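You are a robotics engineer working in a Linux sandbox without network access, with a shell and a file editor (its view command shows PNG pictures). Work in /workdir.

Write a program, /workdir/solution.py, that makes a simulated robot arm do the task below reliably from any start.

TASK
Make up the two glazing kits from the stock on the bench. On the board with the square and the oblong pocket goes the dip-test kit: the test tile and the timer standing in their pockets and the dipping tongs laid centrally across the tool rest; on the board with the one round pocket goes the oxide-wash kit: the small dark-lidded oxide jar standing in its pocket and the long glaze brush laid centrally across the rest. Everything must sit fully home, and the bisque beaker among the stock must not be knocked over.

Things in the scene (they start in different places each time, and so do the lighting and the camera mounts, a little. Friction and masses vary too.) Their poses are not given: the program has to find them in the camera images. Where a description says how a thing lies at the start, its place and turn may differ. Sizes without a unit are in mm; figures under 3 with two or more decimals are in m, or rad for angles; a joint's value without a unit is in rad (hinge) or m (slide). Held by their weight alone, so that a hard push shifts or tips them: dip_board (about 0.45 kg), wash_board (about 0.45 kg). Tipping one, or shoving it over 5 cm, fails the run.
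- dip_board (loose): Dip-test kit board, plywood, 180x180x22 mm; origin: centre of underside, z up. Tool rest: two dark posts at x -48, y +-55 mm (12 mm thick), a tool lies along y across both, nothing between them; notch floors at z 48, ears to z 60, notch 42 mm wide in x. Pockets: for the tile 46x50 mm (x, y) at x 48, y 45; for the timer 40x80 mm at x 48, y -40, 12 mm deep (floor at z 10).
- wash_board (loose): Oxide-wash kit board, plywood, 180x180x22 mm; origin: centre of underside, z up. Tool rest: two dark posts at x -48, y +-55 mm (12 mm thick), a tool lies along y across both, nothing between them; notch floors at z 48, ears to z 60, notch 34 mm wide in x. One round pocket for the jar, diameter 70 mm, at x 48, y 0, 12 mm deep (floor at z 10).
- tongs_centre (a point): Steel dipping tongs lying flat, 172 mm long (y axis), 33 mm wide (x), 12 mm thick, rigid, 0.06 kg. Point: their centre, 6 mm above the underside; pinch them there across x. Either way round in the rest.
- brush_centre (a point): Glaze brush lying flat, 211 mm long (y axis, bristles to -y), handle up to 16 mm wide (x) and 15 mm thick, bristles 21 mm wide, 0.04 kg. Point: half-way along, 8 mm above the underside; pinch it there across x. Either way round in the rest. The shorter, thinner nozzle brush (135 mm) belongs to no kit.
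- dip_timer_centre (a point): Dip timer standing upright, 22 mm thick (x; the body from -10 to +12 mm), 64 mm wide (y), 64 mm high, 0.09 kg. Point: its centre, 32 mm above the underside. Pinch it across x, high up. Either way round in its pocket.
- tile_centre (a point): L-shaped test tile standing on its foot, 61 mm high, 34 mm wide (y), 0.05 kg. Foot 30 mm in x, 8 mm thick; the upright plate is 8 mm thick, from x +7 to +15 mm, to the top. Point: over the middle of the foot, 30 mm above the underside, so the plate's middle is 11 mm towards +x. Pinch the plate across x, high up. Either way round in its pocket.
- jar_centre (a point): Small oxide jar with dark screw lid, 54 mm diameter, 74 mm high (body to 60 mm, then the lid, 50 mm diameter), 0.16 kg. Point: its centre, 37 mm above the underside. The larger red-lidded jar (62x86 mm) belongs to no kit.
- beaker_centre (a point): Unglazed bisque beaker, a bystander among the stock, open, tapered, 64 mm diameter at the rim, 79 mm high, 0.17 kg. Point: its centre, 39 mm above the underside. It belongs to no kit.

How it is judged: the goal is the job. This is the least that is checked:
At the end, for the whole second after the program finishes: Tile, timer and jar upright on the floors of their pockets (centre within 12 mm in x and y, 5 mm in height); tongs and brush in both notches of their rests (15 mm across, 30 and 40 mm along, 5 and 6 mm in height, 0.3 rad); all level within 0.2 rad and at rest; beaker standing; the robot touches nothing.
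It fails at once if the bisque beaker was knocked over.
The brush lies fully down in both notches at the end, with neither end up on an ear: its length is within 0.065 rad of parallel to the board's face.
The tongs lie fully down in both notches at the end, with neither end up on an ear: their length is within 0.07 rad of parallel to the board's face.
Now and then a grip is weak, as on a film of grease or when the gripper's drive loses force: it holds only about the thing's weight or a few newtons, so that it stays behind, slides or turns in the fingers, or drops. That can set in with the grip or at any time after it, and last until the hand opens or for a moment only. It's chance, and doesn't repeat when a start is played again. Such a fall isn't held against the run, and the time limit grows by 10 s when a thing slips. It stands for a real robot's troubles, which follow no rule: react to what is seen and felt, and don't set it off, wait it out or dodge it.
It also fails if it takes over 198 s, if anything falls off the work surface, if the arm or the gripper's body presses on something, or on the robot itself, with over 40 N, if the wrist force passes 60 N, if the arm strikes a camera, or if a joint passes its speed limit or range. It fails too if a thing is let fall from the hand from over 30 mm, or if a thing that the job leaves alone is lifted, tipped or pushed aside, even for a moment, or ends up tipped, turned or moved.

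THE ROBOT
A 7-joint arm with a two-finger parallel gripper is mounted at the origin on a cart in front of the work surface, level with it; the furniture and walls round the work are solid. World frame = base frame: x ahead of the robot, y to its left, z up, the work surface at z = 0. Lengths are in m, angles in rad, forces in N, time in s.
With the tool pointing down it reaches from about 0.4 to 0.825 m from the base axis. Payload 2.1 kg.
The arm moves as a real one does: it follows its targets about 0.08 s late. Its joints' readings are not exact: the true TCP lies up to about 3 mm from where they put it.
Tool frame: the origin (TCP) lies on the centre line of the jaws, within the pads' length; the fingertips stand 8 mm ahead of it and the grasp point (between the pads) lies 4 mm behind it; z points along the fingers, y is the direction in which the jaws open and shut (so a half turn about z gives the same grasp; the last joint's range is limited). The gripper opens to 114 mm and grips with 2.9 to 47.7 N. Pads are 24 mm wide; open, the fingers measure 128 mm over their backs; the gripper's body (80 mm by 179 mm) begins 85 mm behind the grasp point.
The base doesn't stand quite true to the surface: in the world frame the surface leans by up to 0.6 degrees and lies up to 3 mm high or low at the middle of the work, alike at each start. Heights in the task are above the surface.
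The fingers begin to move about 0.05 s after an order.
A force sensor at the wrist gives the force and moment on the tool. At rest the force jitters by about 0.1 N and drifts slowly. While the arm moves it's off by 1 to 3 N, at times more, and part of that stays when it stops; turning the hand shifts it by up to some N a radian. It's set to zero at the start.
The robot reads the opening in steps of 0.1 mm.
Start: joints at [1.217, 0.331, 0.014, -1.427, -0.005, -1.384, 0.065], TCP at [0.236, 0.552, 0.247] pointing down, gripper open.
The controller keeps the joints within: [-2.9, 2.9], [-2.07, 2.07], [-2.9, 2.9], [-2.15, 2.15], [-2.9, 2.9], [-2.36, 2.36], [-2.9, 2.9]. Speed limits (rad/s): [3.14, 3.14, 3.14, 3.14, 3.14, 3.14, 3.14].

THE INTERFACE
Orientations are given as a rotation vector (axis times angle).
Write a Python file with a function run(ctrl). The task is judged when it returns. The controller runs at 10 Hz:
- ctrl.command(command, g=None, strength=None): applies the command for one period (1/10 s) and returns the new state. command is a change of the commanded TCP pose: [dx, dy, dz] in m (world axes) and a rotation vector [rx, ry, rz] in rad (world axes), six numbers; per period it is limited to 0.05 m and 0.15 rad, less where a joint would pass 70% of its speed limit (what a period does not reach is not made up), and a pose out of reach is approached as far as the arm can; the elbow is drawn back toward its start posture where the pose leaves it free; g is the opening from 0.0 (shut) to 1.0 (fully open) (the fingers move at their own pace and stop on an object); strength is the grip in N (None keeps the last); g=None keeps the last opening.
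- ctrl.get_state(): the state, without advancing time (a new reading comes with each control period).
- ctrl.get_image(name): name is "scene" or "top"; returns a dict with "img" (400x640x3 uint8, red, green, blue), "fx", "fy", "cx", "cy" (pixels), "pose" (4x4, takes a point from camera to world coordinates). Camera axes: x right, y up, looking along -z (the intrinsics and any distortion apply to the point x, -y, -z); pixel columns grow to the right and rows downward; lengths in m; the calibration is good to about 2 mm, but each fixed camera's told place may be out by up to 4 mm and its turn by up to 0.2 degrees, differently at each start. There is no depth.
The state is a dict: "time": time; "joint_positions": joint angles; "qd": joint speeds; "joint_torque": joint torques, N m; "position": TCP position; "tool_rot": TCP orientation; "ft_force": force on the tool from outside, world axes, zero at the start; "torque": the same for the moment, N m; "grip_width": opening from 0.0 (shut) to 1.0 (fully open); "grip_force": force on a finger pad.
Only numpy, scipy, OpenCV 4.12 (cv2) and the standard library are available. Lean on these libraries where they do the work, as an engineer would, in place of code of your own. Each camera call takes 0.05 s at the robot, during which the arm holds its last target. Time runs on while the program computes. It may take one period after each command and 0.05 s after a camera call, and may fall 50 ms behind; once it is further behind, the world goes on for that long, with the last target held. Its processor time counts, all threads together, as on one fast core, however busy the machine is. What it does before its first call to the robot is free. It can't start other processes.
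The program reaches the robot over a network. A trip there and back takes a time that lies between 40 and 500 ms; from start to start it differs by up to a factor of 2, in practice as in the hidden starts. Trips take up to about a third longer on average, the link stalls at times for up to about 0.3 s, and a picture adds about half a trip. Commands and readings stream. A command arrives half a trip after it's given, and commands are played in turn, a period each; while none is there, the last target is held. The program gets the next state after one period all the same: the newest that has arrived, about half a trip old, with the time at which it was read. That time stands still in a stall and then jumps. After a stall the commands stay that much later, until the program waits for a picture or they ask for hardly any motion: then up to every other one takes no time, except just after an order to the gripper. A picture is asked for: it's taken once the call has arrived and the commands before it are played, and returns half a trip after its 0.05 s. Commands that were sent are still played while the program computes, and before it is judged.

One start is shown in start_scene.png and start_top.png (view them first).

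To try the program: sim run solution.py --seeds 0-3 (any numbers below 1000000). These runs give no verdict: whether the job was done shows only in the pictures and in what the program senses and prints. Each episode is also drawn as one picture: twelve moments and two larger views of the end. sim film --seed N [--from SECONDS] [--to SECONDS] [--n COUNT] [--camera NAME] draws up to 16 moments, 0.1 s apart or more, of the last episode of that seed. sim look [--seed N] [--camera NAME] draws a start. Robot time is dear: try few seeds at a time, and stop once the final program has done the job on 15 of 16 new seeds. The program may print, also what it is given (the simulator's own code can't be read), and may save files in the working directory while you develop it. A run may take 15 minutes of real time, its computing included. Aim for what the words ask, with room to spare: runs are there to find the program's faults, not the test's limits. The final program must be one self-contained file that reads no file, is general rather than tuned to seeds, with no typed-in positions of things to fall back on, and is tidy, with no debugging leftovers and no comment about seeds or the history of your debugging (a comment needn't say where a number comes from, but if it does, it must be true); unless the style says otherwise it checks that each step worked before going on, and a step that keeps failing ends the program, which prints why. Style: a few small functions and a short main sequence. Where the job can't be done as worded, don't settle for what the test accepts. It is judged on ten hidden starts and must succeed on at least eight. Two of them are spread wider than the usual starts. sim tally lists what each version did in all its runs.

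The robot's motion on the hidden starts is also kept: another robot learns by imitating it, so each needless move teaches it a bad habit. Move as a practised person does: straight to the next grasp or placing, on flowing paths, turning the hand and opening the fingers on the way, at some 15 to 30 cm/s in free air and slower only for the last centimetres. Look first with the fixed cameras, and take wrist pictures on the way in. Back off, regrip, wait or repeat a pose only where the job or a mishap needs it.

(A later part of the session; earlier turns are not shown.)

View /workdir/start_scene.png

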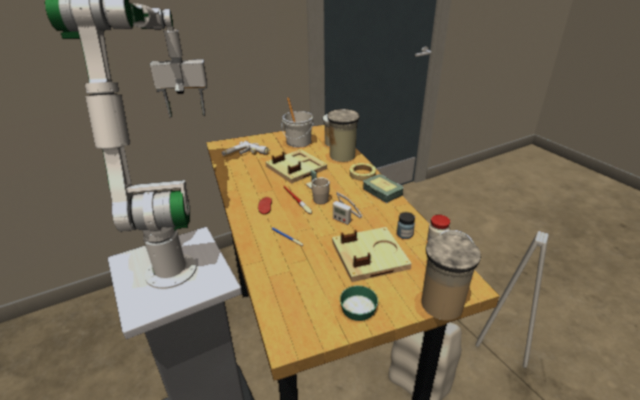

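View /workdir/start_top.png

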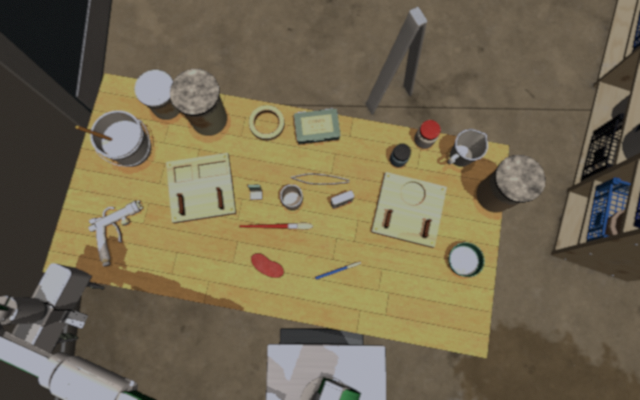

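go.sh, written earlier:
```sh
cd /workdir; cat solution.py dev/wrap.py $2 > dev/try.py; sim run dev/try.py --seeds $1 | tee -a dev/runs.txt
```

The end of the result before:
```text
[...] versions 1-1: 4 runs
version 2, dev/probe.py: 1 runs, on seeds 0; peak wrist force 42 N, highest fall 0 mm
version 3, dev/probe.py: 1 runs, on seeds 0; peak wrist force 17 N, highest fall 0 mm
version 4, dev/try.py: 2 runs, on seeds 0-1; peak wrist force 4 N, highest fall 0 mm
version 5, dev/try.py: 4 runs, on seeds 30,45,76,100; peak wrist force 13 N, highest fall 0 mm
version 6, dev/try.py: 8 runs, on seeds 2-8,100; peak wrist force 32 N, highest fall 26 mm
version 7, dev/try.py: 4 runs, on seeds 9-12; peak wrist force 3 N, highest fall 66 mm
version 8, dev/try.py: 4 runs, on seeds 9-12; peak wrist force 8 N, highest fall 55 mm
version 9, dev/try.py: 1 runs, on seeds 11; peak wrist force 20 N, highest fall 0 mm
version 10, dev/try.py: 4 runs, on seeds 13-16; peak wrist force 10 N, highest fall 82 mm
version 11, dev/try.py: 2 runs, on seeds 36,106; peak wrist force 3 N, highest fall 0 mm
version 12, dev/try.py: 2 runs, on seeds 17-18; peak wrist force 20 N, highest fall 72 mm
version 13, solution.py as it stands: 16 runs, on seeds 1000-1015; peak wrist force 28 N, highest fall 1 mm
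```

```bash
cd /workdir; sim film --seed 1008 --from 32 --to 50 --n 16 --camera top; sim film --seed 1011 --from 6.9 --to 9.4 --n 16 --camera scene;  sim film --seed 1008 --from 44 --to 49 --n 16 --camera scene
```

```text
picture: /workdir/pics/part_1_1008.png
picture: /workdir/pics/part_2_1011.png
picture: /workdir/pics/part_3_1008.png
```

View /workdir/pics/part_1_1008.png

View /workdir/pics/part_2_1011.png

View /workdir/pics/part_3_1008.png

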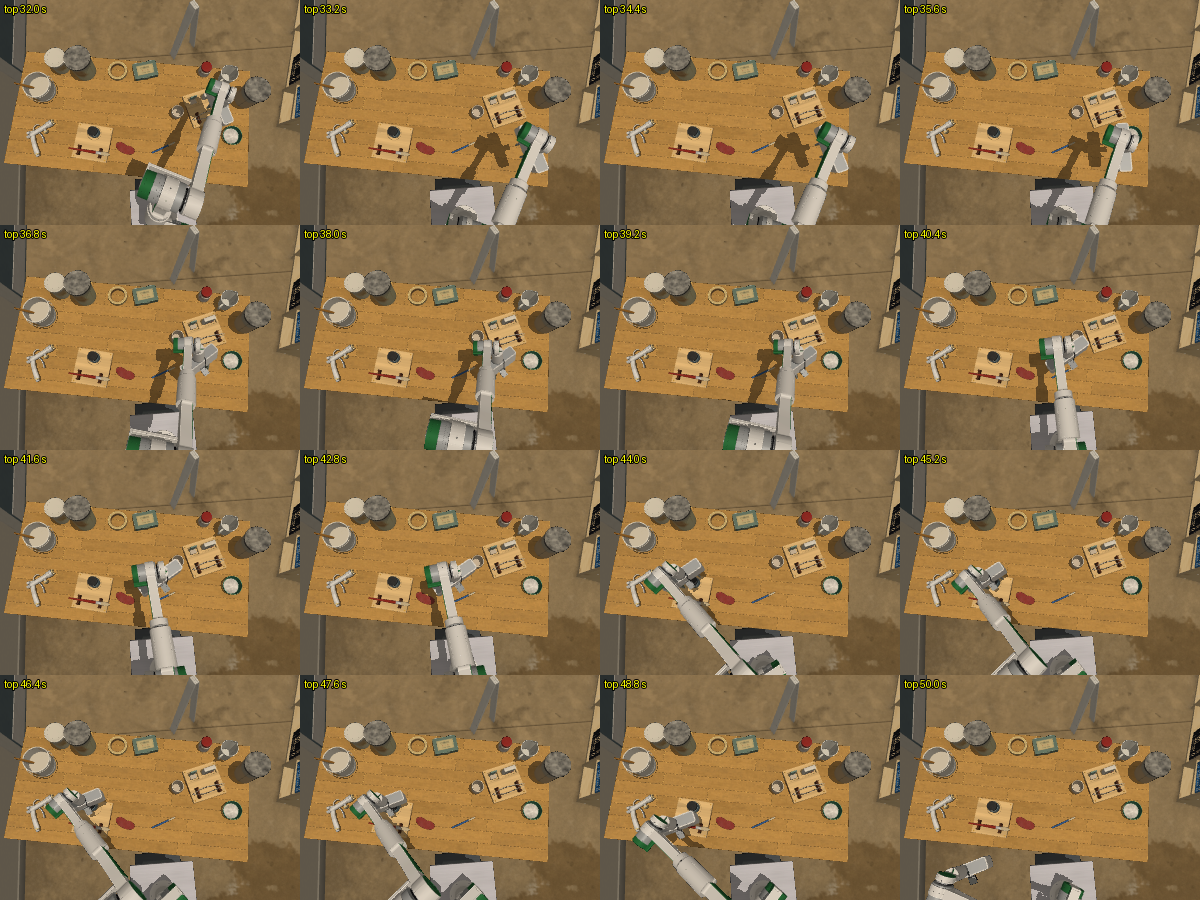

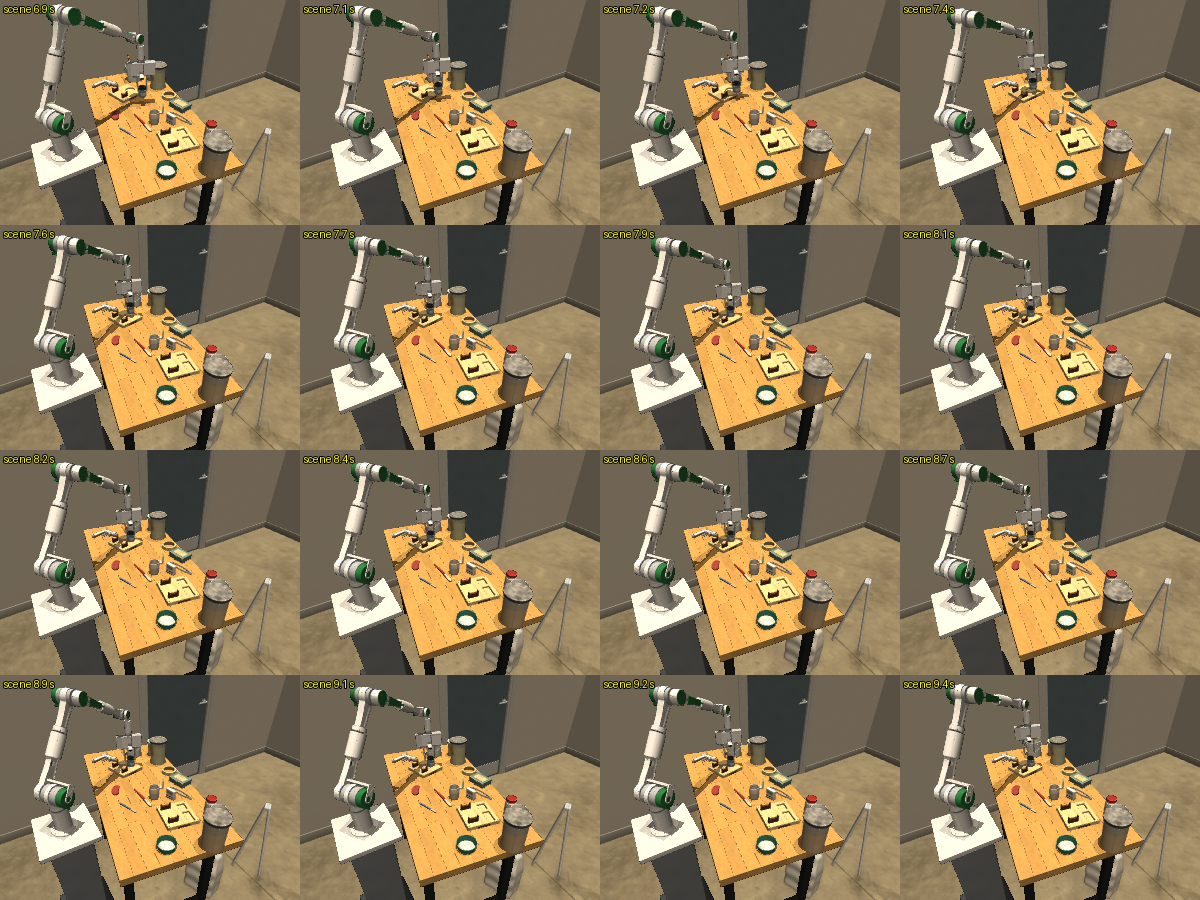

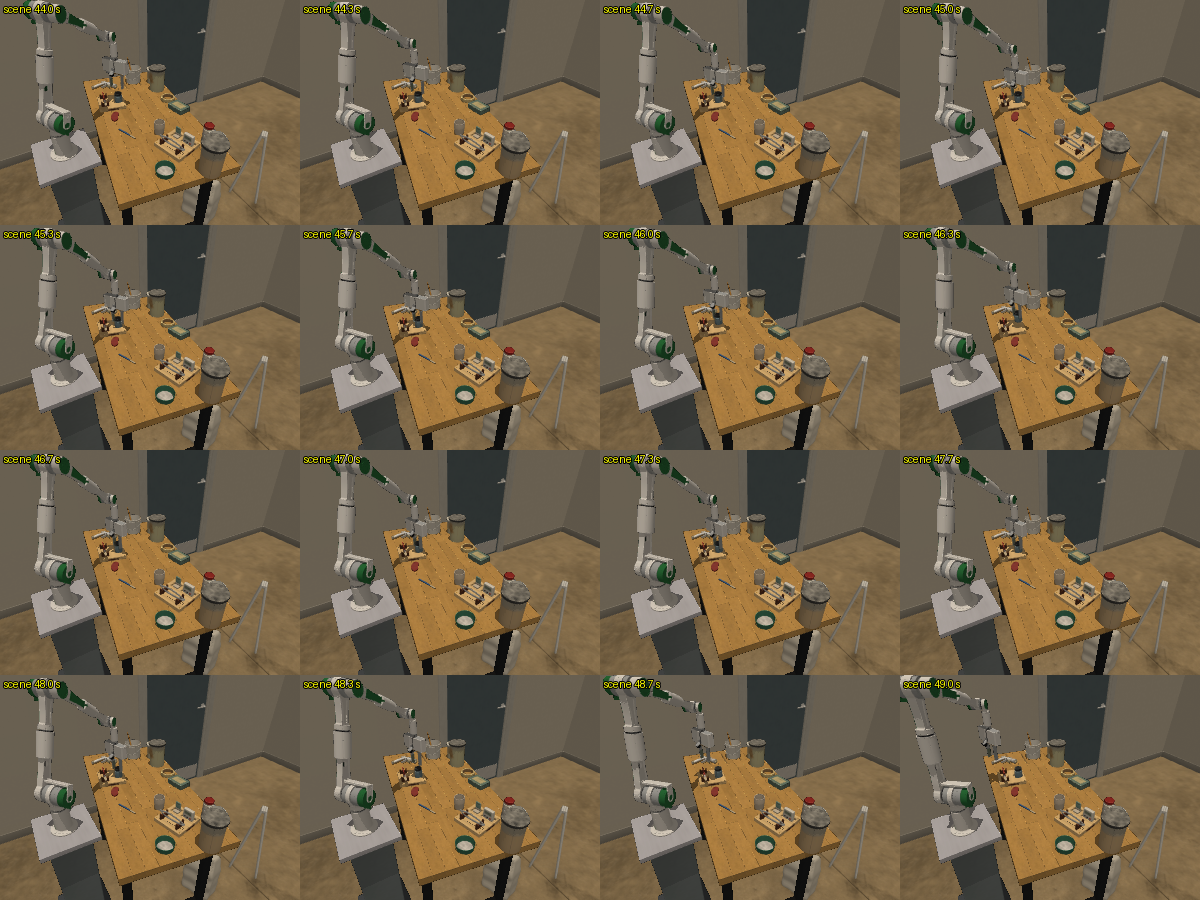

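```bash
cd /workdir; cp solution.py dev/v13.py; for s in $(seq 1000 1015); do for c in top scene; do f=$(sim look --seed $s --camera $c | awk '{print $2}'); cp $f look/${c}_$s.png; done; done
cat > dev/t6.py <<'E'
import sys,pickle;sys.path[:0]=['.','dev']
import reg
from multiprocessing import Pool
S=list(range(1000,1016));o=Pool(4).map(reg.one,S);pickle.dump(dict(zip(S,o)),open('dev/set2.pkl','wb'))
print([(s,round(d['top']['cc'],2),round(d['scene']['cc'],2)) for s,d in zip(S,o)])
E
python dev/t6.py
cat > dev/t7.py <<'E'
import sys,pickle;sys.path[:0]=['.','dev']
from solution import *
np.set_printoptions(precision=3,suppress=True)
D=pickle.load(open('dev/set2.pkl','rb'))
class C:
    def __init__(s,d):s.d=d
    def get_image(s,n):return s.d[n]
for s in (1012,1008,1011):
    c=C(D[s]);V=[View(c,'top'),View(c,'scene')];print(s)
    for p in candidates(V[0],BOARDS[0],UPRIGHT,6,{}):
        p=fit(V[:1],BOARDS[0],p,{},rounds=2);print(p[:2,3],round(np.arctan2(p[1,0],p[0,0]),2),np.array([misfit([v],n,p,{}) for n in BOARDS for v in V]))
    try:
        W=survey(V);print({n:np.round([misfit([v],n,W[n],W) for v in V],2) for n in W})
    except Failure as e:print(e)
E
python dev/t7.py; cat dev/vis.py dev/rv.py dev/t4.py; ls logs | wc -l
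```

```text
0.9149334606442223
0.9348685678148936
0.9830982008812177
0.9600204761405372
[(1000, 0.82, 0.65), (1001, 0.84, 0.72), (1002, 0.83, 0.65), (1003, 0.81, 0.72), (1004, 0.88, 0.66), (1005, 0.86, 0.7), (1006, 0.85, 0.72), (1007, 0.84, 0.7), (1008, 0.88, 0.76), (1009, 0.9, 0.73), (1010, 0.83, 0.71), (1011, 0.88, 0.69), (1012, 0.88, 0.76), (1013, 0.87, 0.73), (1014, 0.79, 0.69), (1015, 0.86, 0.72)]
1012
[ 0.527 -0.132] -0.19 [0.16  0.293 0.092 0.08 ]
[0.624 0.383] 1.49 [0.995 1.2   1.001 1.2  ]
[ 0.33 -0.24] 0.01 [1.049 1.2   1.053 1.2  ]
[ 0.536 -0.333] -1.6 [1.029 1.2   1.036 1.2  ]
[ 0.332 -0.177] 1.5 [1.088 1.178 1.092 1.178]
[0.622 0.341] 1.49 [1.027 1.2   1.034 1.2  ]
cannot see both boards
1008
[ 0.548 -0.259] 0.24 [0.093 0.095 0.131 0.158]
[0.407 0.335] -0.24 [0.165 0.278 0.124 0.14 ]
[ 0.324 -0.222] -0.98 [1.031 1.099 1.034 1.113]
[ 0.324 -0.181] -0.49 [1.03  1.091 1.034 1.083]
[0.652 0.424] -0.37 [0.983 1.2   0.99  1.2  ]
[0.626 0.389] 1.49 [0.98  1.2   0.986 1.2  ]
{'dip_board': array([0., 0.]), 'wash_board': array([0., 0.]), 'tub': array([0., 0.]), 'other_tub': array([0., 0.]), 'jar': array([0.05, 0.07]), 'beaker': array([0., 0.]), 'timer': array([0.08, 0.05]), 'brush': array([0.03, 0.07]), 'tile': array([0.04, 0.08]), 'tongs': array([0.09, 0.07])}
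1011
[ 0.557 -0.232] -0.21 [0.346 0.31  0.392 0.423]
[0.535 0.388] 0.24 [0.322 0.451 0.292 0.299]
[ 0.356 -0.232] -1.59 [0.953 1.2   0.949 1.2  ]
[ 0.339 -0.186] 1.51 [0.938 1.075 0.938 1.078]
[0.344 0.314] 1.5 [1.171 1.2   1.184 1.2  ]
[ 0.354 -0.147] -0.23 [1.051 1.2   1.048 1.2  ]
{'dip_board': array([0., 0.]), 'wash_board': array([0., 0.]), 'tub': array([0., 0.]), 'other_tub': array([0., 0.]), 'jar': array([0.09, 0.06]), 'beaker': array([0.  , 0.04]), 'timer': array([0.16, 0.14]), 'brush': array([0.05, 0.07]), 'tile': array([0.08, 0.13]), 'tongs': array([0.15, 0.11])}
import cv2
import numpy as np
from scipy.optimize import least_squares
from scipy.spatial.transform import Rotation

MM = 1e-3
UP = np.array([0.0, 0.0, 1.0])
BENCH = np.array([0.0, 0.0, 0.0])
AREA = np.array([[0.30, -0.52], [0.86, 0.56]])


def frame(position=(0, 0, 0), turn=(0, 0, 0)):
    pose = np.eye(4)
    pose[:3, :3], pose[:3, 3] = Rotation.from_rotvec(turn).as_matrix(), position
    return pose


def apply(pose, points):
    return points @ pose[:3, :3].T + pose[:3, 3]


def nudged(pose, step):
    """The pose shifted by step[:3] and turned about its own origin by step[3:], in world axes."""
    moved = frame(turn=step[3:]) @ pose
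    moved[:3, 3] = pose[:3, 3] + step[:3]
    return moved


def bench_z(point):
    return BENCH @ (point[0], point[1], 1.0)


def rect(x0, x1, y0, y1, z):
    return np.array([(x0, y0, z), (x1, y0, z), (x1, y1, z), (x0, y1, z)], float)


def ring(radius, z, x=0.0, n=16):
    angle = (np.arange(n) + 0.5) * 2 * np.pi / n
    return np.c_[x + radius * np.cos(angle), radius * np.sin(angle), np.full(n, z)]


def walls(low, high, colour):
    return [(np.array([low[i - 1], low[i], high[i], high[i - 1]]), colour) for i in range(len(low))]


def prism(low, high, colour):
    return walls(low, high, colour) + [(low[::-1], colour), (high, colour)]


def box(x0, x1, y0, y1, z0, z1, colour):
    return prism(rect(x0, x1, y0, y1, z0), rect(x0, x1, y0, y1, z1), colour)


def rod(stations, colour):
    """Round parts along y through (y, radius) stations."""
    rings = [ring(r, y, n=6)[:, [1, 2, 0]] for y, r in stations]
    return [prism(a, b, colour) for a, b in zip(rings, rings[1:])]


def strip(stations, colour):
    """An upright steel band along y through (y, x) stations."""
    return [prism(*[np.array([(xa - 1.7, ya, z), (xa + 1.7, ya, z), (xb + 1.7, yb, z), (xb - 1.7, yb, z)])
                    for z in (-5, 5)], colour) for (ya, xa), (yb, xb) in zip(stations, stations[1:])]


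def board(notch, pockets):
    slab = box(-90, 90, -90, 90, 0, 22, PLYWOOD)
    for rim in pockets:
        floor = rim - 12 * UP
        slab += walls(rim, floor, PLYWOOD)
    a, b = -48 - notch / 2, -48 + notch / 2
    spans = [(a - 6, b + 6, 22, 48), (a - 6, a, 48, 60), (b, b + 6, 48, 60)]
    return [slab] + [box(x0, x1, y - 6, y + 6, z0, z1, WALNUT) for y in (-55, 55) for x0, x1, z0, z1 in spans]


class Shape:
    """A thing as convex parts, each a list of (corners in mm, colour) faces."""

    def __init__(self, parts):
        faces = [face * MM for part in parts for face, _ in part]
        self.points = np.vstack(faces)
        self.starts = np.cumsum([0] + [len(face) for face in faces])
        self.colours = np.array([colour for part in parts for _, colour in part])
        self.hubs = np.array([np.vstack([f for f, _ in part]).mean(0) * MM for part in parts for _ in part])
        normals = np.array([np.cross(f[1] - f[0], f[2] - f[1]) for f in faces])
        self.normals = normals / np.linalg.norm(normals, axis=1, keepdims=True)


# Colours are red, green and blue as multiples of the bench's.
PLYWOOD, WALNUT, STEEL = (1.05, 1.18, 1.42), (0.42, 0.33, 0.42), (0.85, 1.08, 1.75)
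WHITE, BISQUE, TEAL = (1.13, 1.45, 2.3), (1.05, 1.28, 1.9), (0.55, 0.88, 1.25)
RED, BRISTLE, BLACK, BLUE = (0.72, 0.27, 0.38), (1.05, 1.28, 1.7), (0.26, 0.33, 0.52), (0.45, 0.75, 1.3)
TONG_ARM = np.array([(-86, 3), (-45, 10), (-15, 14), (10, 15), (45, 11), (86, 0.5)])

SHAPES = {
    "dip_board": Shape(board(42, [rect(25, 71, 20, 70, 22), rect(28, 68, -80, 0, 22)])),
    "wash_board": Shape(board(34, [ring(35, 22, x=48)])),
    "jar": Shape([prism(ring(27, -37), ring(27, 23), BLUE), prism(ring(25, 23), ring(25, 37), BLACK)]),
    "beaker": Shape([walls(ring(29, 40), ring(23, -33), BISQUE) + [(ring(23, -33), BISQUE)]
                     + walls(ring(26, -39), ring(32, 40), BISQUE) + walls(ring(32, 40), ring(29, 40), BISQUE)]),
    "brush": Shape(rod([(-34, 7.5), (0, 7.5), (105.5, 3.5)], RED) + rod([(-62, 8), (-34, 8)], WHITE)
                   + rod([(-105.5, 3), (-85, 10.5), (-62, 8)], BRISTLE)),
    "timer": Shape([box(-10, 12, -32, 32, -32, 32, WHITE)]),
    "tile": Shape([box(-15, 15, -17, 17, -30, -22, BISQUE), box(7, 15, -17, 17, -22, -10, BISQUE),
                   box(7, 15, -17, 17, -10, 31, TEAL)]),
    "tongs": Shape(strip(TONG_ARM, STEEL) + strip(TONG_ARM * (1, -1), STEEL)),
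}

FINE = 4
BLUR = 0.75
OPPONENT = np.array([[0.5, 0.5, 0.0], [1.2, -1.2, 0.0], [-0.4, -0.4, 0.8]], np.float32)
FLAT = np.eye(6)[[0, 1, 5]]


class View:
    def __init__(self, shot):
        self.pose = shot["pose"]
        self.focal, self.centre = np.array([-shot["fx"], shot["fy"]]), np.array([shot["cx"], shot["cy"]])
        grid = np.mgrid[0.4:0.75:30j, -0.4:0.4:60j, 0:0:1j].reshape(3, -1).T
        u, v = self.project(grid).astype(int).T
        self.image = (shot["img"] / np.median(shot["img"][v, u], axis=0) - 1).astype(np.float32) @ OPPONENT.T

    def project(self, points, pose=None):
        pose = self.pose if pose is None else pose
        local = (points - pose[:3, 3]) @ pose[:3, :3]
        return self.centre + self.focal * local[..., :2] / local[..., 2:]

    def point_at(self, pixel, z):
        ray = self.pose[:3, :3] @ np.r_[(pixel - self.centre) / self.focal, 1.0]
        return self.pose[:3, 3] + ray * (z - self.pose[2, 3]) / ray[2]

    def window(self, points, margin):
        pixels = self.project(points)
        size = np.array(self.image.shape[1::-1])
        low = np.clip(pixels.min(0) - margin, 0, size - 2).astype(int)
        high = np.clip(pixels.max(0) + margin + 2, low + 2, size).astype(int)
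        return low, self.image[low[1]:high[1], low[0]:high[0]]


def paint(labels, view, corner, name, pose, first):
    """Draw the thing's visible faces as labels from `first` on; return the faces' expected colours."""
    shape = SHAPES[name]
    points, normals = apply(pose, shape.points), shape.normals @ pose[:3, :3].T
    pixels = np.rint(((view.project(points) - corner + 0.5) * FINE - 0.5) * 16).astype(np.int32)
    facing = np.sum(normals * (view.pose[:3, 3] - points[shape.starts[:-1]]), axis=1) > 0
    order = np.argsort(shape.hubs @ pose[2, :3], kind="stable")
    for i in order[facing[order]].tolist():
        cv2.fillConvexPoly(labels, pixels[shape.starts[i]:shape.starts[i + 1]], first + i, shift=4)
    return (shape.colours * (0.48 + 0.52 * normals[:, 2:].clip(0)) - 1) @ OPPONENT.T


def soften(fine):
    small = cv2.resize(fine.astype(np.float32), None, fx=1 / FINE, fy=1 / FINE, interpolation=cv2.INTER_AREA)
    return cv2.GaussianBlur(small, (0, 0), BLUR)


def blank(patch):
    return np.zeros((patch.shape[0] * FINE, patch.shape[1] * FINE), np.uint16)


def unshadowed(image):
    """Play down the darkening that a shadow could cause."""
    out = image.copy()
    out[..., 0] -= 0.7 * image[..., 0].clip(-0.45, 0)
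    return out


def candidates(view, name, stances, taken, count):
    shape = SHAPES[name]
    corner, area = view.window(np.array([(x, y, 0) for x in AREA[:, 0] for y in AREA[:, 1]]), 0)
    area = unshadowed(area)
    area = np.dstack([area, (area ** 2).sum(2)])
    found = []
    for stance in stances:
        radius = np.linalg.norm(apply(stance, shape.points)[:, :2], axis=1).max()
        round_ = name in ("jar", "beaker") and abs(stance[2, 2]) > 0.9
        for yaw in np.linspace(0, 2 * np.pi, 1 if round_ else int(min(radius, 0.09) * 620), endpoint=False):
            pose = frame((*AREA.mean(0), 0), yaw * UP) @ stance
            origin, patch = view.window(apply(pose, shape.points), 3)
            labels = blank(patch)
            palette = np.vstack([np.zeros(3), paint(labels, view, origin, name, pose, 1)]).astype(np.float32)
            model = unshadowed(soften(palette.take(labels, axis=0)))
            near = cv2.dilate((soften(labels > 0) > 0.1).astype(np.float32), np.ones((3, 3)))
            match = cv2.matchTemplate(area, np.dstack([2 * model, -near]), cv2.TM_CCORR) / (model ** 2).sum()
            for _ in range(count):
                _, score, _, at = cv2.minMaxLoc(match)
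                cv2.circle(match, at, 8, -9, -1)
                place = view.point_at(view.project(pose[:3, 3]) - origin + corner + at, pose[2, 3])
                found.append((score, frame(place - pose[:3, 3] + bench_z(place) * UP) @ pose))
    best = []
    for score, pose in sorted(found, key=lambda item: -item[0]):
        if all(np.linalg.norm(pose[:2, 3] - other[:2, 3]) > 0.03 for other in [p for _, p in best] + taken):
            best.append((score, pose))
            if len(best) == count:
                break
    return best


class Patch:
    """The part of one view round a thing, compared with a drawing of it among its neighbours."""

    def __init__(self, view, name, pose, others):
        self.view, self.name = view, name
        self.corner, self.seen = view.window(apply(pose, SHAPES[name].points), 6)
        self.behind, self.before = blank(self.seen), blank(self.seen)
        depth = lambda n, p: np.linalg.norm(p[:3, 3] - view.pose[:3, 3]) + n.endswith("board")
        self.palette = np.zeros((1, 3))
        for other, at in sorted(others.items(), key=lambda item: -depth(*item)):
            if other != name and np.linalg.norm(view.project(at[:3, 3]) - view.project(pose[:3, 3])) < 85:
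                layer = self.behind if depth(other, at) > depth(name, pose) else self.before
                self.palette = np.vstack([self.palette, paint(layer, view, self.corner, other, at, len(self.palette))])

    def draw(self, pose):
        labels = self.behind.copy()
        colours = paint(labels, self.view, self.corner, self.name, pose, len(self.palette))
        return np.where(self.before > 0, self.before, labels), np.vstack([self.palette, colours]).astype(np.float32)

    def equations(self, pose, steps):
        """Normal equations for the pose steps, with the faces' colours left nearly free."""
        labels, palette = self.draw(pose)
        used = np.flatnonzero(np.bincount(labels.ravel()))
        cover = np.array([soften(labels == k).ravel() for k in used]).T
        seen = self.seen.reshape(-1, 3)
        prior = palette[used].copy()
        for _ in range(2):
            error = seen - cover @ palette[used]
            weight = np.repeat(1 / (1 + (unshadowed(error) ** 2).sum(1, keepdims=True) / 0.2 ** 2), 3, axis=1)
            weight[:, 0] /= 1 + (error[:, 0].clip(None, 0) / 0.12) ** 2
            inverse = [np.linalg.inv((cover.T * w) @ cover + 0.5 * np.eye(len(used))) for w in weight.T]
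            for c in range(3):
                palette[used, c] = prior[:, c] + inverse[c] @ (cover.T @ (weight[:, c] * (seen[:, c] - cover @ prior[:, c])))
        error = seen - cover @ palette[used]
        picture = lambda step: soften(palette.take(self.draw(nudged(pose, step))[0], axis=0)).reshape(-1, 3)
        slopes = np.array([picture(step) - picture(-step) for step in steps]) / 2
        system = 0
        for c in range(3):
            weighted = slopes[..., c] * weight[:, c]
            mixed = weighted @ cover
            system = system + np.c_[weighted @ slopes[..., c].T - mixed @ inverse[c] @ mixed.T, weighted @ error[:, c]]
        return system

    def misfit(self, pose):
        """Squared error left by the drawing, and the squared contrast that the thing should have."""
        labels, palette = self.draw(pose)
        drawn = soften(palette.take(labels, axis=0))
        empty = soften(palette.take(np.where(self.before > 0, self.before, self.behind), axis=0))
        near = cv2.dilate(soften(labels >= len(self.palette)), np.ones((3, 3))) > 0.1
        return np.array([((unshadowed(drawn) - unshadowed(other))[near] ** 2).sum() for other in (self.seen, empty)])


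def fit(views, name, pose, others, freedoms=FLAT, rounds=8):
    """Refine a pose along the given freedoms. Returns it with its misfit: 0 is perfect, 1 is nothing there."""
    patches = [Patch(view, name, pose, others) for view in views]
    radius = np.linalg.norm(SHAPES[name].points, axis=1).mean()
    steps = freedoms * np.repeat([1.5 * MM, 1.5 * MM / radius], 3)
    for _ in range(rounds):
        system = sum(patch.equations(pose, steps) for patch in patches)
        move = (1.3 * np.linalg.solve(system[:, :-1] + 1e-3 * np.eye(len(steps)), system[:, -1])).clip(-2.5, 2.5)
        pose = nudged(pose, move @ steps)
        if np.abs(move).max() < 0.12:
            break
    error, contrast = sum(patch.misfit(pose) for patch in patches)
    return pose, (error + 0.1) / (contrast + 0.1)
import sys,pickle;sys.path.insert(0,'.')
from solution import *
rgb=lambda f:((f@np.linalg.inv(OPPONENT).T+1)*(180,138,88)).clip(0,255).astype('u1')[...,::-1]
class C:
    def __init__(s,L):s.L=L;s.i=0
    def get_image(s,n):return next(d for m,_,d in s.L['img'][s.i:] if m==n)
def load(id,k):
    L=pickle.load(open(f'logs/{id}.pkl','rb'));c=C(L);V=[View(c,'top'),View(c,'scene')];e=[e for e in L['ev'] if e[0]=='review'][k];W=survey(V);c.i=e[1]
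    for v,p in zip(V,e[4]):v.look()
    W.update(e[3]);return V,W,e[2]
def tiles(V,n,W):
    r=[]
    for v in V:
        P=Patch(v,n,W[n],W,margin=16);l,pal=P.draw(W[n])
        for x in(P.seen,P.picture(l,pal)):
            f=min(470/x.shape[1],380/x.shape[0]);r.append(cv2.warpAffine(rgb(x).copy(),np.array([[f,0,0],[0,f,0.]]),(470,380),flags=2))
    return np.hstack(r)
if __name__=='__main__':
    rows=[]
    for a in sys.argv[1:]:
        id,k,n=a.split(':');V,W,H=load(id,int(k))
        try:review(V,W,H)
        except Exception as e:print(e)
        off=np.linalg.inv(home(n,W))@W[n];print(a,is_home(n,W),W[n][:3,3].round(3),(off[:3,3]*1e3).round(1),off[2,:3].round(2),[round(misfit([v],n,W[n],W),2) for v in V]);rows.append(tiles(V,n,W))
    cv2.imwrite('v.png',np.vstack(rows))
import sys;sys.path.insert(0,'dev')
from t3 import *
for s in(59,23,111,30,65,74,20,100):
    c=C(D[s]);V=[View(c,'top'),View(c,'scene')];W=survey(V)
    n='dip_board' if s in(59,23) else 'beaker';K={} if n!='beaker' else {k:W[k] for k in list(W)[:6]}
    print(s)
    for p in candidates(V[0],n,UPRIGHT,12,K):
        p=fit(V[:1],n,p,K,rounds=2);print('  ',p[:2,3].round(2),np.round([misfit([v],n,p,K) for v in V]+[misfit(V,n,p,K)],2),end='')
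    print()
31
```

```bash
cd /workdir; for c in top scene; do sim film --seed 1008 --from 33.8 --to 33.9 --n 1 --camera $c; done; python -c "
import cv2,glob
for f in sorted(glob.glob('pics/part_*')):print(f,cv2.imread(f).shape)"
cat > dev/t8.py <<'E'
import sys,pickle;sys.path[:0]=['.','dev']
from solution import *
from rv import rgb,tiles
np.set_printoptions(precision=3,suppress=True)
D=pickle.load(open('dev/set2.pkl','rb'))
class C:
    def __init__(s,d):s.d=d
    def get_image(s,n):return s.d[n]
c=C(D[1012]);V=[View(c,'top'),View(c,'scene')];n=BOARDS[0]
p=resting(n,frame(V[0].point_at(np.array([186,262]),.025),.1*UP));p=fit(V,n,p,{});print(p,[misfit([v],n,p,{}) for v in V],V[0].mix,V[0].wood)
corner, window = V[0].window(grid(*AREA.T, [0]), 0);print(window)
im=rgb(V[0].image).copy();cv2.polylines(im,[bench_outline(V[0].image[window])+corner],True,(255,0,0))
cv2.imwrite('v.png',np.vstack([tiles(V,n,{n:p}),cv2.resize(im,(1880,1175))]))
E
python dev/t8.py
```

View /workdir/v.png

```text
picture: /workdir/pics/part_4_1008.png
picture: /workdir/pics/part_5_1008.png
pics/part_0_11.png (900, 1200, 3)
pics/part_1_1008.png (900, 1200, 3)
pics/part_2_1011.png (900, 1200, 3)
pics/part_3_1008.png (900, 1200, 3)
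pics/part_4_1008.png (450, 1200, 3)
pics/part_5_1008.png (450, 1200, 3)
[[ 0.984 -0.179  0.     0.413]
 [ 0.179  0.984  0.     0.409]
 [ 0.     0.     1.     0.005]
 [ 0.     0.     0.     1.   ]] [np.float64(0.308726738804148), np.float64(0.28900792430884636)] [[ 0.5    0.5    0.   ]
 [ 1.186 -1.214  0.028]
 [-0.4   -0.4    0.8  ]] [156. 120.  74.]
(slice(np.int64(87), np.int64(322), None), slice(np.int64(109), np.int64(542), None))
```

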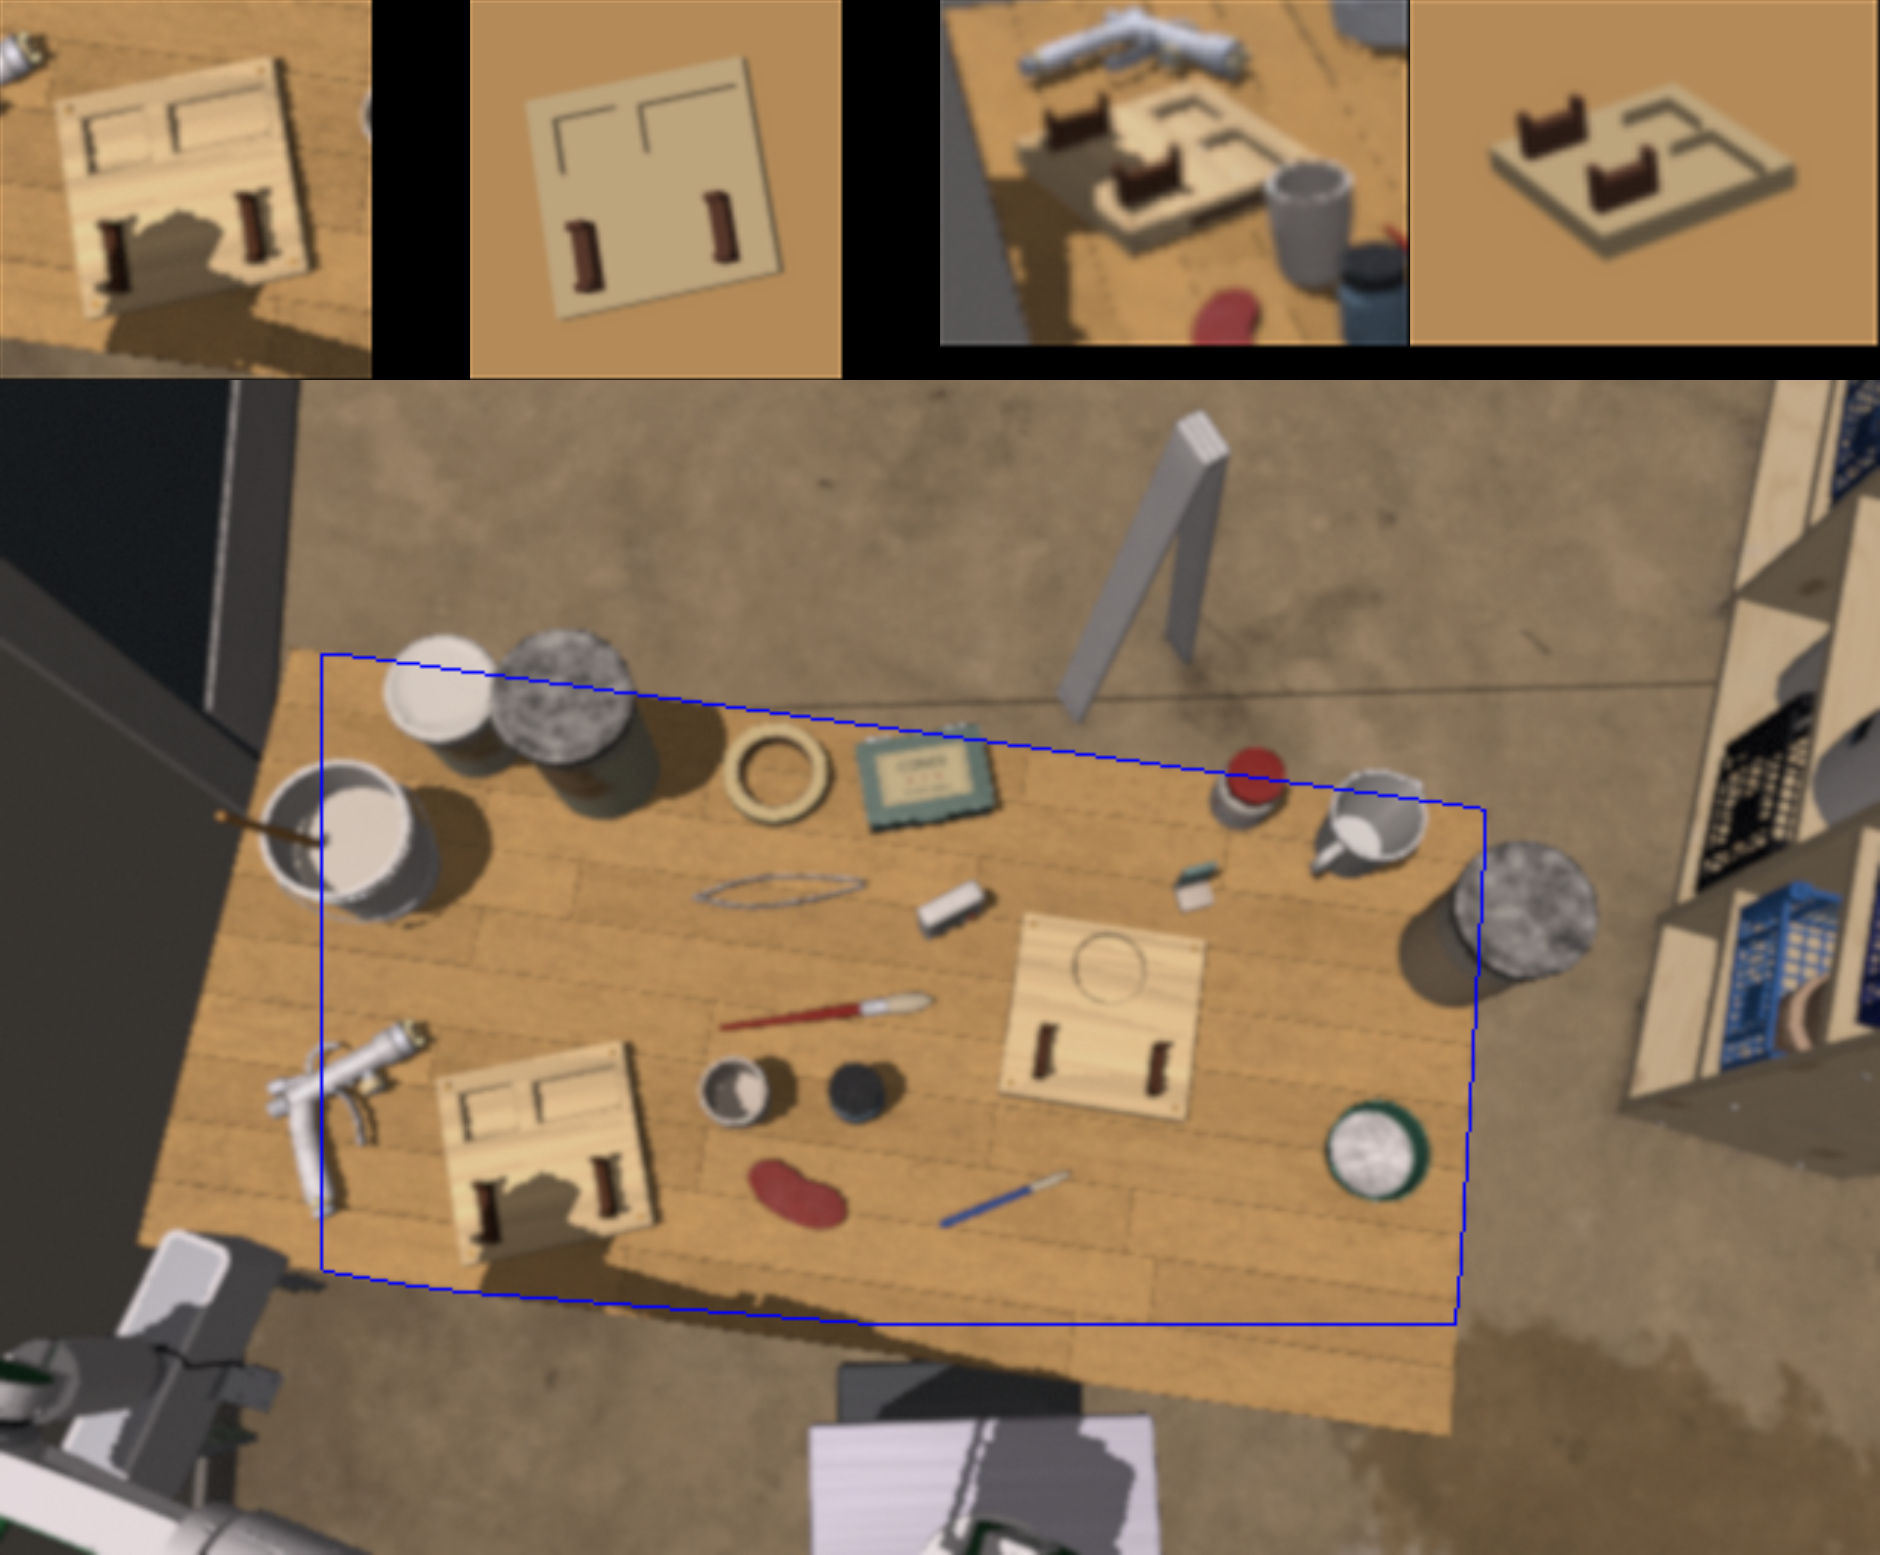

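```bash
cd /workdir; sh dev/go.sh 1008,1011
```

```text
seed 1008: ran (57.04 s, 6.47 s of it while the program computed)
  peaks (forces smoothed over 0.04 s; joint_speed as a share of its limit): {'wrist_N': 2.25, 'joint_speed': 0.47}
  printed:
    log 023884
    [0.0] jar cost 0.7 w54 pick [ 0.575  0.083  0.04  -0.524  0.   ] place [ 0.454  0.32   0.051 -0.759  0.   ] aim [0. 0.]
    [8.5] timer cost 0.4 w22 pick [0.626 0.17  0.048 0.237 0.   ] place [ 0.605 -0.288  0.057  0.242  0.   ] aim [0. 0.]
    [14.7] tile cost 0.3 w8 pick [ 0.686 -0.185  0.047 -0.249  0.   ] place [ 0.596 -0.203  0.056  0.242  0.   ] aim [-2.   1.9]
    [19.0] brush cost 0.4 w15 pick [ 0.638 -0.008  0.016 -0.071  0.   ] place [ 0.361  0.343  0.064 -0.236  0.   ] aim [-3.2  0.9]
    [25.1] tongs cost 0.6 w33 pick [ 0.482  0.004  0.014 -0.138  0.   ] place [ 0.503 -0.272  0.064  0.242  0.   ] aim [-3.6  0.7]
       [32.8] jar home=False off [  14.8 -516.1  -27.2] rot [0.02 0.08 0.23] fit 0.31
       [32.8] timer home=True off [ 3.2  2.2 -2.8] rot [ 0.08  0.05 -3.13] fit 0.07
       [32.8] tile home=True off [ 1.4 -0.8 -1.2] rot [ 0.02 -0.03  0.  ] fit 0.05
       [32.8] brush home=True off [ 0.6 -1.3  0.7] rot [-0.02 -0.   -0.  ] fit 0.05
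       [32.8] tongs home=True off [-0.4  2.1 -0. ] rot [ 0.01  0.03 -3.14] fit 0.22
    [34.8] jar cost 0.5 w54 pick [ 0.348 -0.185  0.023  0.523  0.063] place [0.454 0.32  0.051 0.288 0.   ] aim [-3.7  0.8]
    jar: the jaws shut to 22 mm instead of 54 mm
       [39.2] jar home=False off [  13.  -516.   -27.3] rot [0.07 0.13 0.23] fit 0.30
       [39.2] timer home=True off [ 3.2  2.2 -2.8] rot [ 0.08  0.05 -3.13] fit 0.07
       [39.2] tile home=True off [ 1.4 -0.8 -1.2] rot [ 0.02 -0.03  0.  ] fit 0.05
       [39.2] brush home=True off [ 0.6 -1.3  0.9] rot [-0.02 -0.   -0.  ] fit 0.05
       [39.2] tongs home=True off [-0.4  2.1 -0.2] rot [ 0.01  0.02 -3.14] fit 0.22
    [41.1] jar cost 0.5 w54 pick [ 0.346 -0.184  0.023  0.521  0.136] place [ 0.454  0.32   0.051  0.288 -0.   ] aim [-3.7  0.8]
    jar: the jaws shut to 24 mm instead of 54 mm
       [45.6] jar home=False off [  13.  -517.7  -26. ] rot [0.05 0.13 0.23] fit 0.30
       [45.6] timer home=True off [ 3.2  2.2 -2.7] rot [ 0.08  0.05 -3.13] fit 0.07
       [45.6] tile home=True off [ 1.3 -0.9 -1.1] rot [ 0.02 -0.03  0.01] fit 0.05
       [45.6] brush home=True off [ 0.6 -1.3  1. ] rot [-0.02 -0.   -0.  ] fit 0.05
       [45.6] tongs home=True off [-0.3  1.9 -0.2] rot [ 0.01  0.03 -3.14] fit 0.22
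    [47.5] jar cost 0.5 w54 pick [ 0.346 -0.186  0.025 -2.104 -0.135] place [ 0.454  0.32   0.051 -2.33   0.   ] aim [-3.7  0.8]
    jar: the jaws shut to 24 mm instead of 54 mm
       [53.6] jar home=True off [ 2.8 -2.2  4.5] rot [ 0.06 -0.03  0.24] fit 0.04
       [53.6] timer home=True off [ 3.3  2.2 -2.8] rot [ 0.08  0.05 -3.13] fit 0.07
       [53.6] tile home=True off [ 1.4 -0.9 -1.1] rot [ 0.02 -0.03  0.01] fit 0.05
       [53.6] brush home=True off [ 0.6 -1.3  0.8] rot [-0.02 -0.   -0.  ] fit 0.05
       [53.6] tongs home=True off [-0.4  2.  -0.2] rot [ 0.02  0.02 -3.14] fit 0.22
    both kits are made up
seed 1011: ran (35.45 s, 2.18 s of it while the program computed)
  peaks (forces smoothed over 0.04 s; joint_speed as a share of its limit): {'wrist_N': 4.21, 'joint_speed': 0.27}
  printed:
    log 937334
    [0.0] jar cost 0.7 w54 pick [ 0.587  0.132  0.04  -0.524  0.   ] place [ 0.582  0.4    0.051 -0.282  0.   ] aim [0. 0.]
    [8.6] tile cost 0.5 w8 pick [ 0.642  0.042  0.047 -0.586  0.   ] place [ 0.626 -0.199  0.056 -0.214  0.   ] aim [0. 0.]
    [14.8] timer cost 0.3 w22 pick [ 0.623 -0.074  0.048  0.231  0.   ] place [ 0.596 -0.28   0.057 -0.214  0.   ] aim [-2.5  0.7]
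    [19.8] tongs cost 0.5 w33 pick [ 0.701 -0.07   0.014  0.215  0.   ] place [ 0.512 -0.221  0.064 -0.214  0.   ] aim [-2.6  0.7]
    [25.2] brush cost 0.8 w15 pick [0.474 0.016 0.015 0.017 0.   ] place [0.489 0.377 0.064 0.242 0.   ] aim [-2.5  0.7]
       [33.0] jar home=True off [ 1.4 -2.9  6. ] rot [ 0.06 -0.05  0.  ] fit 0.05
       [33.0] tile home=True off [ 0.9  2.2 -1.2] rot [-0.01  0.01 -0.04] fit 0.11
       [33.0] timer home=True off [ 1.   1.5 -1.9] rot [-0.03 -0.06  3.13] fit 0.27
       [33.0] tongs home=True off [-0.4  0.4  2.5] rot [-0.01 -0.   -0.  ] fit 0.19
       [33.0] brush home=True off [-0.4 -1.5  2.1] rot [-0.03  0.   -0.02] fit 0.07
    both kits are made up
seed 1008 drawn, picture: /workdir/pics/film_55_1008.png
seed 1011 drawn, picture: /workdir/pics/film_55_1011.png
2 run
```

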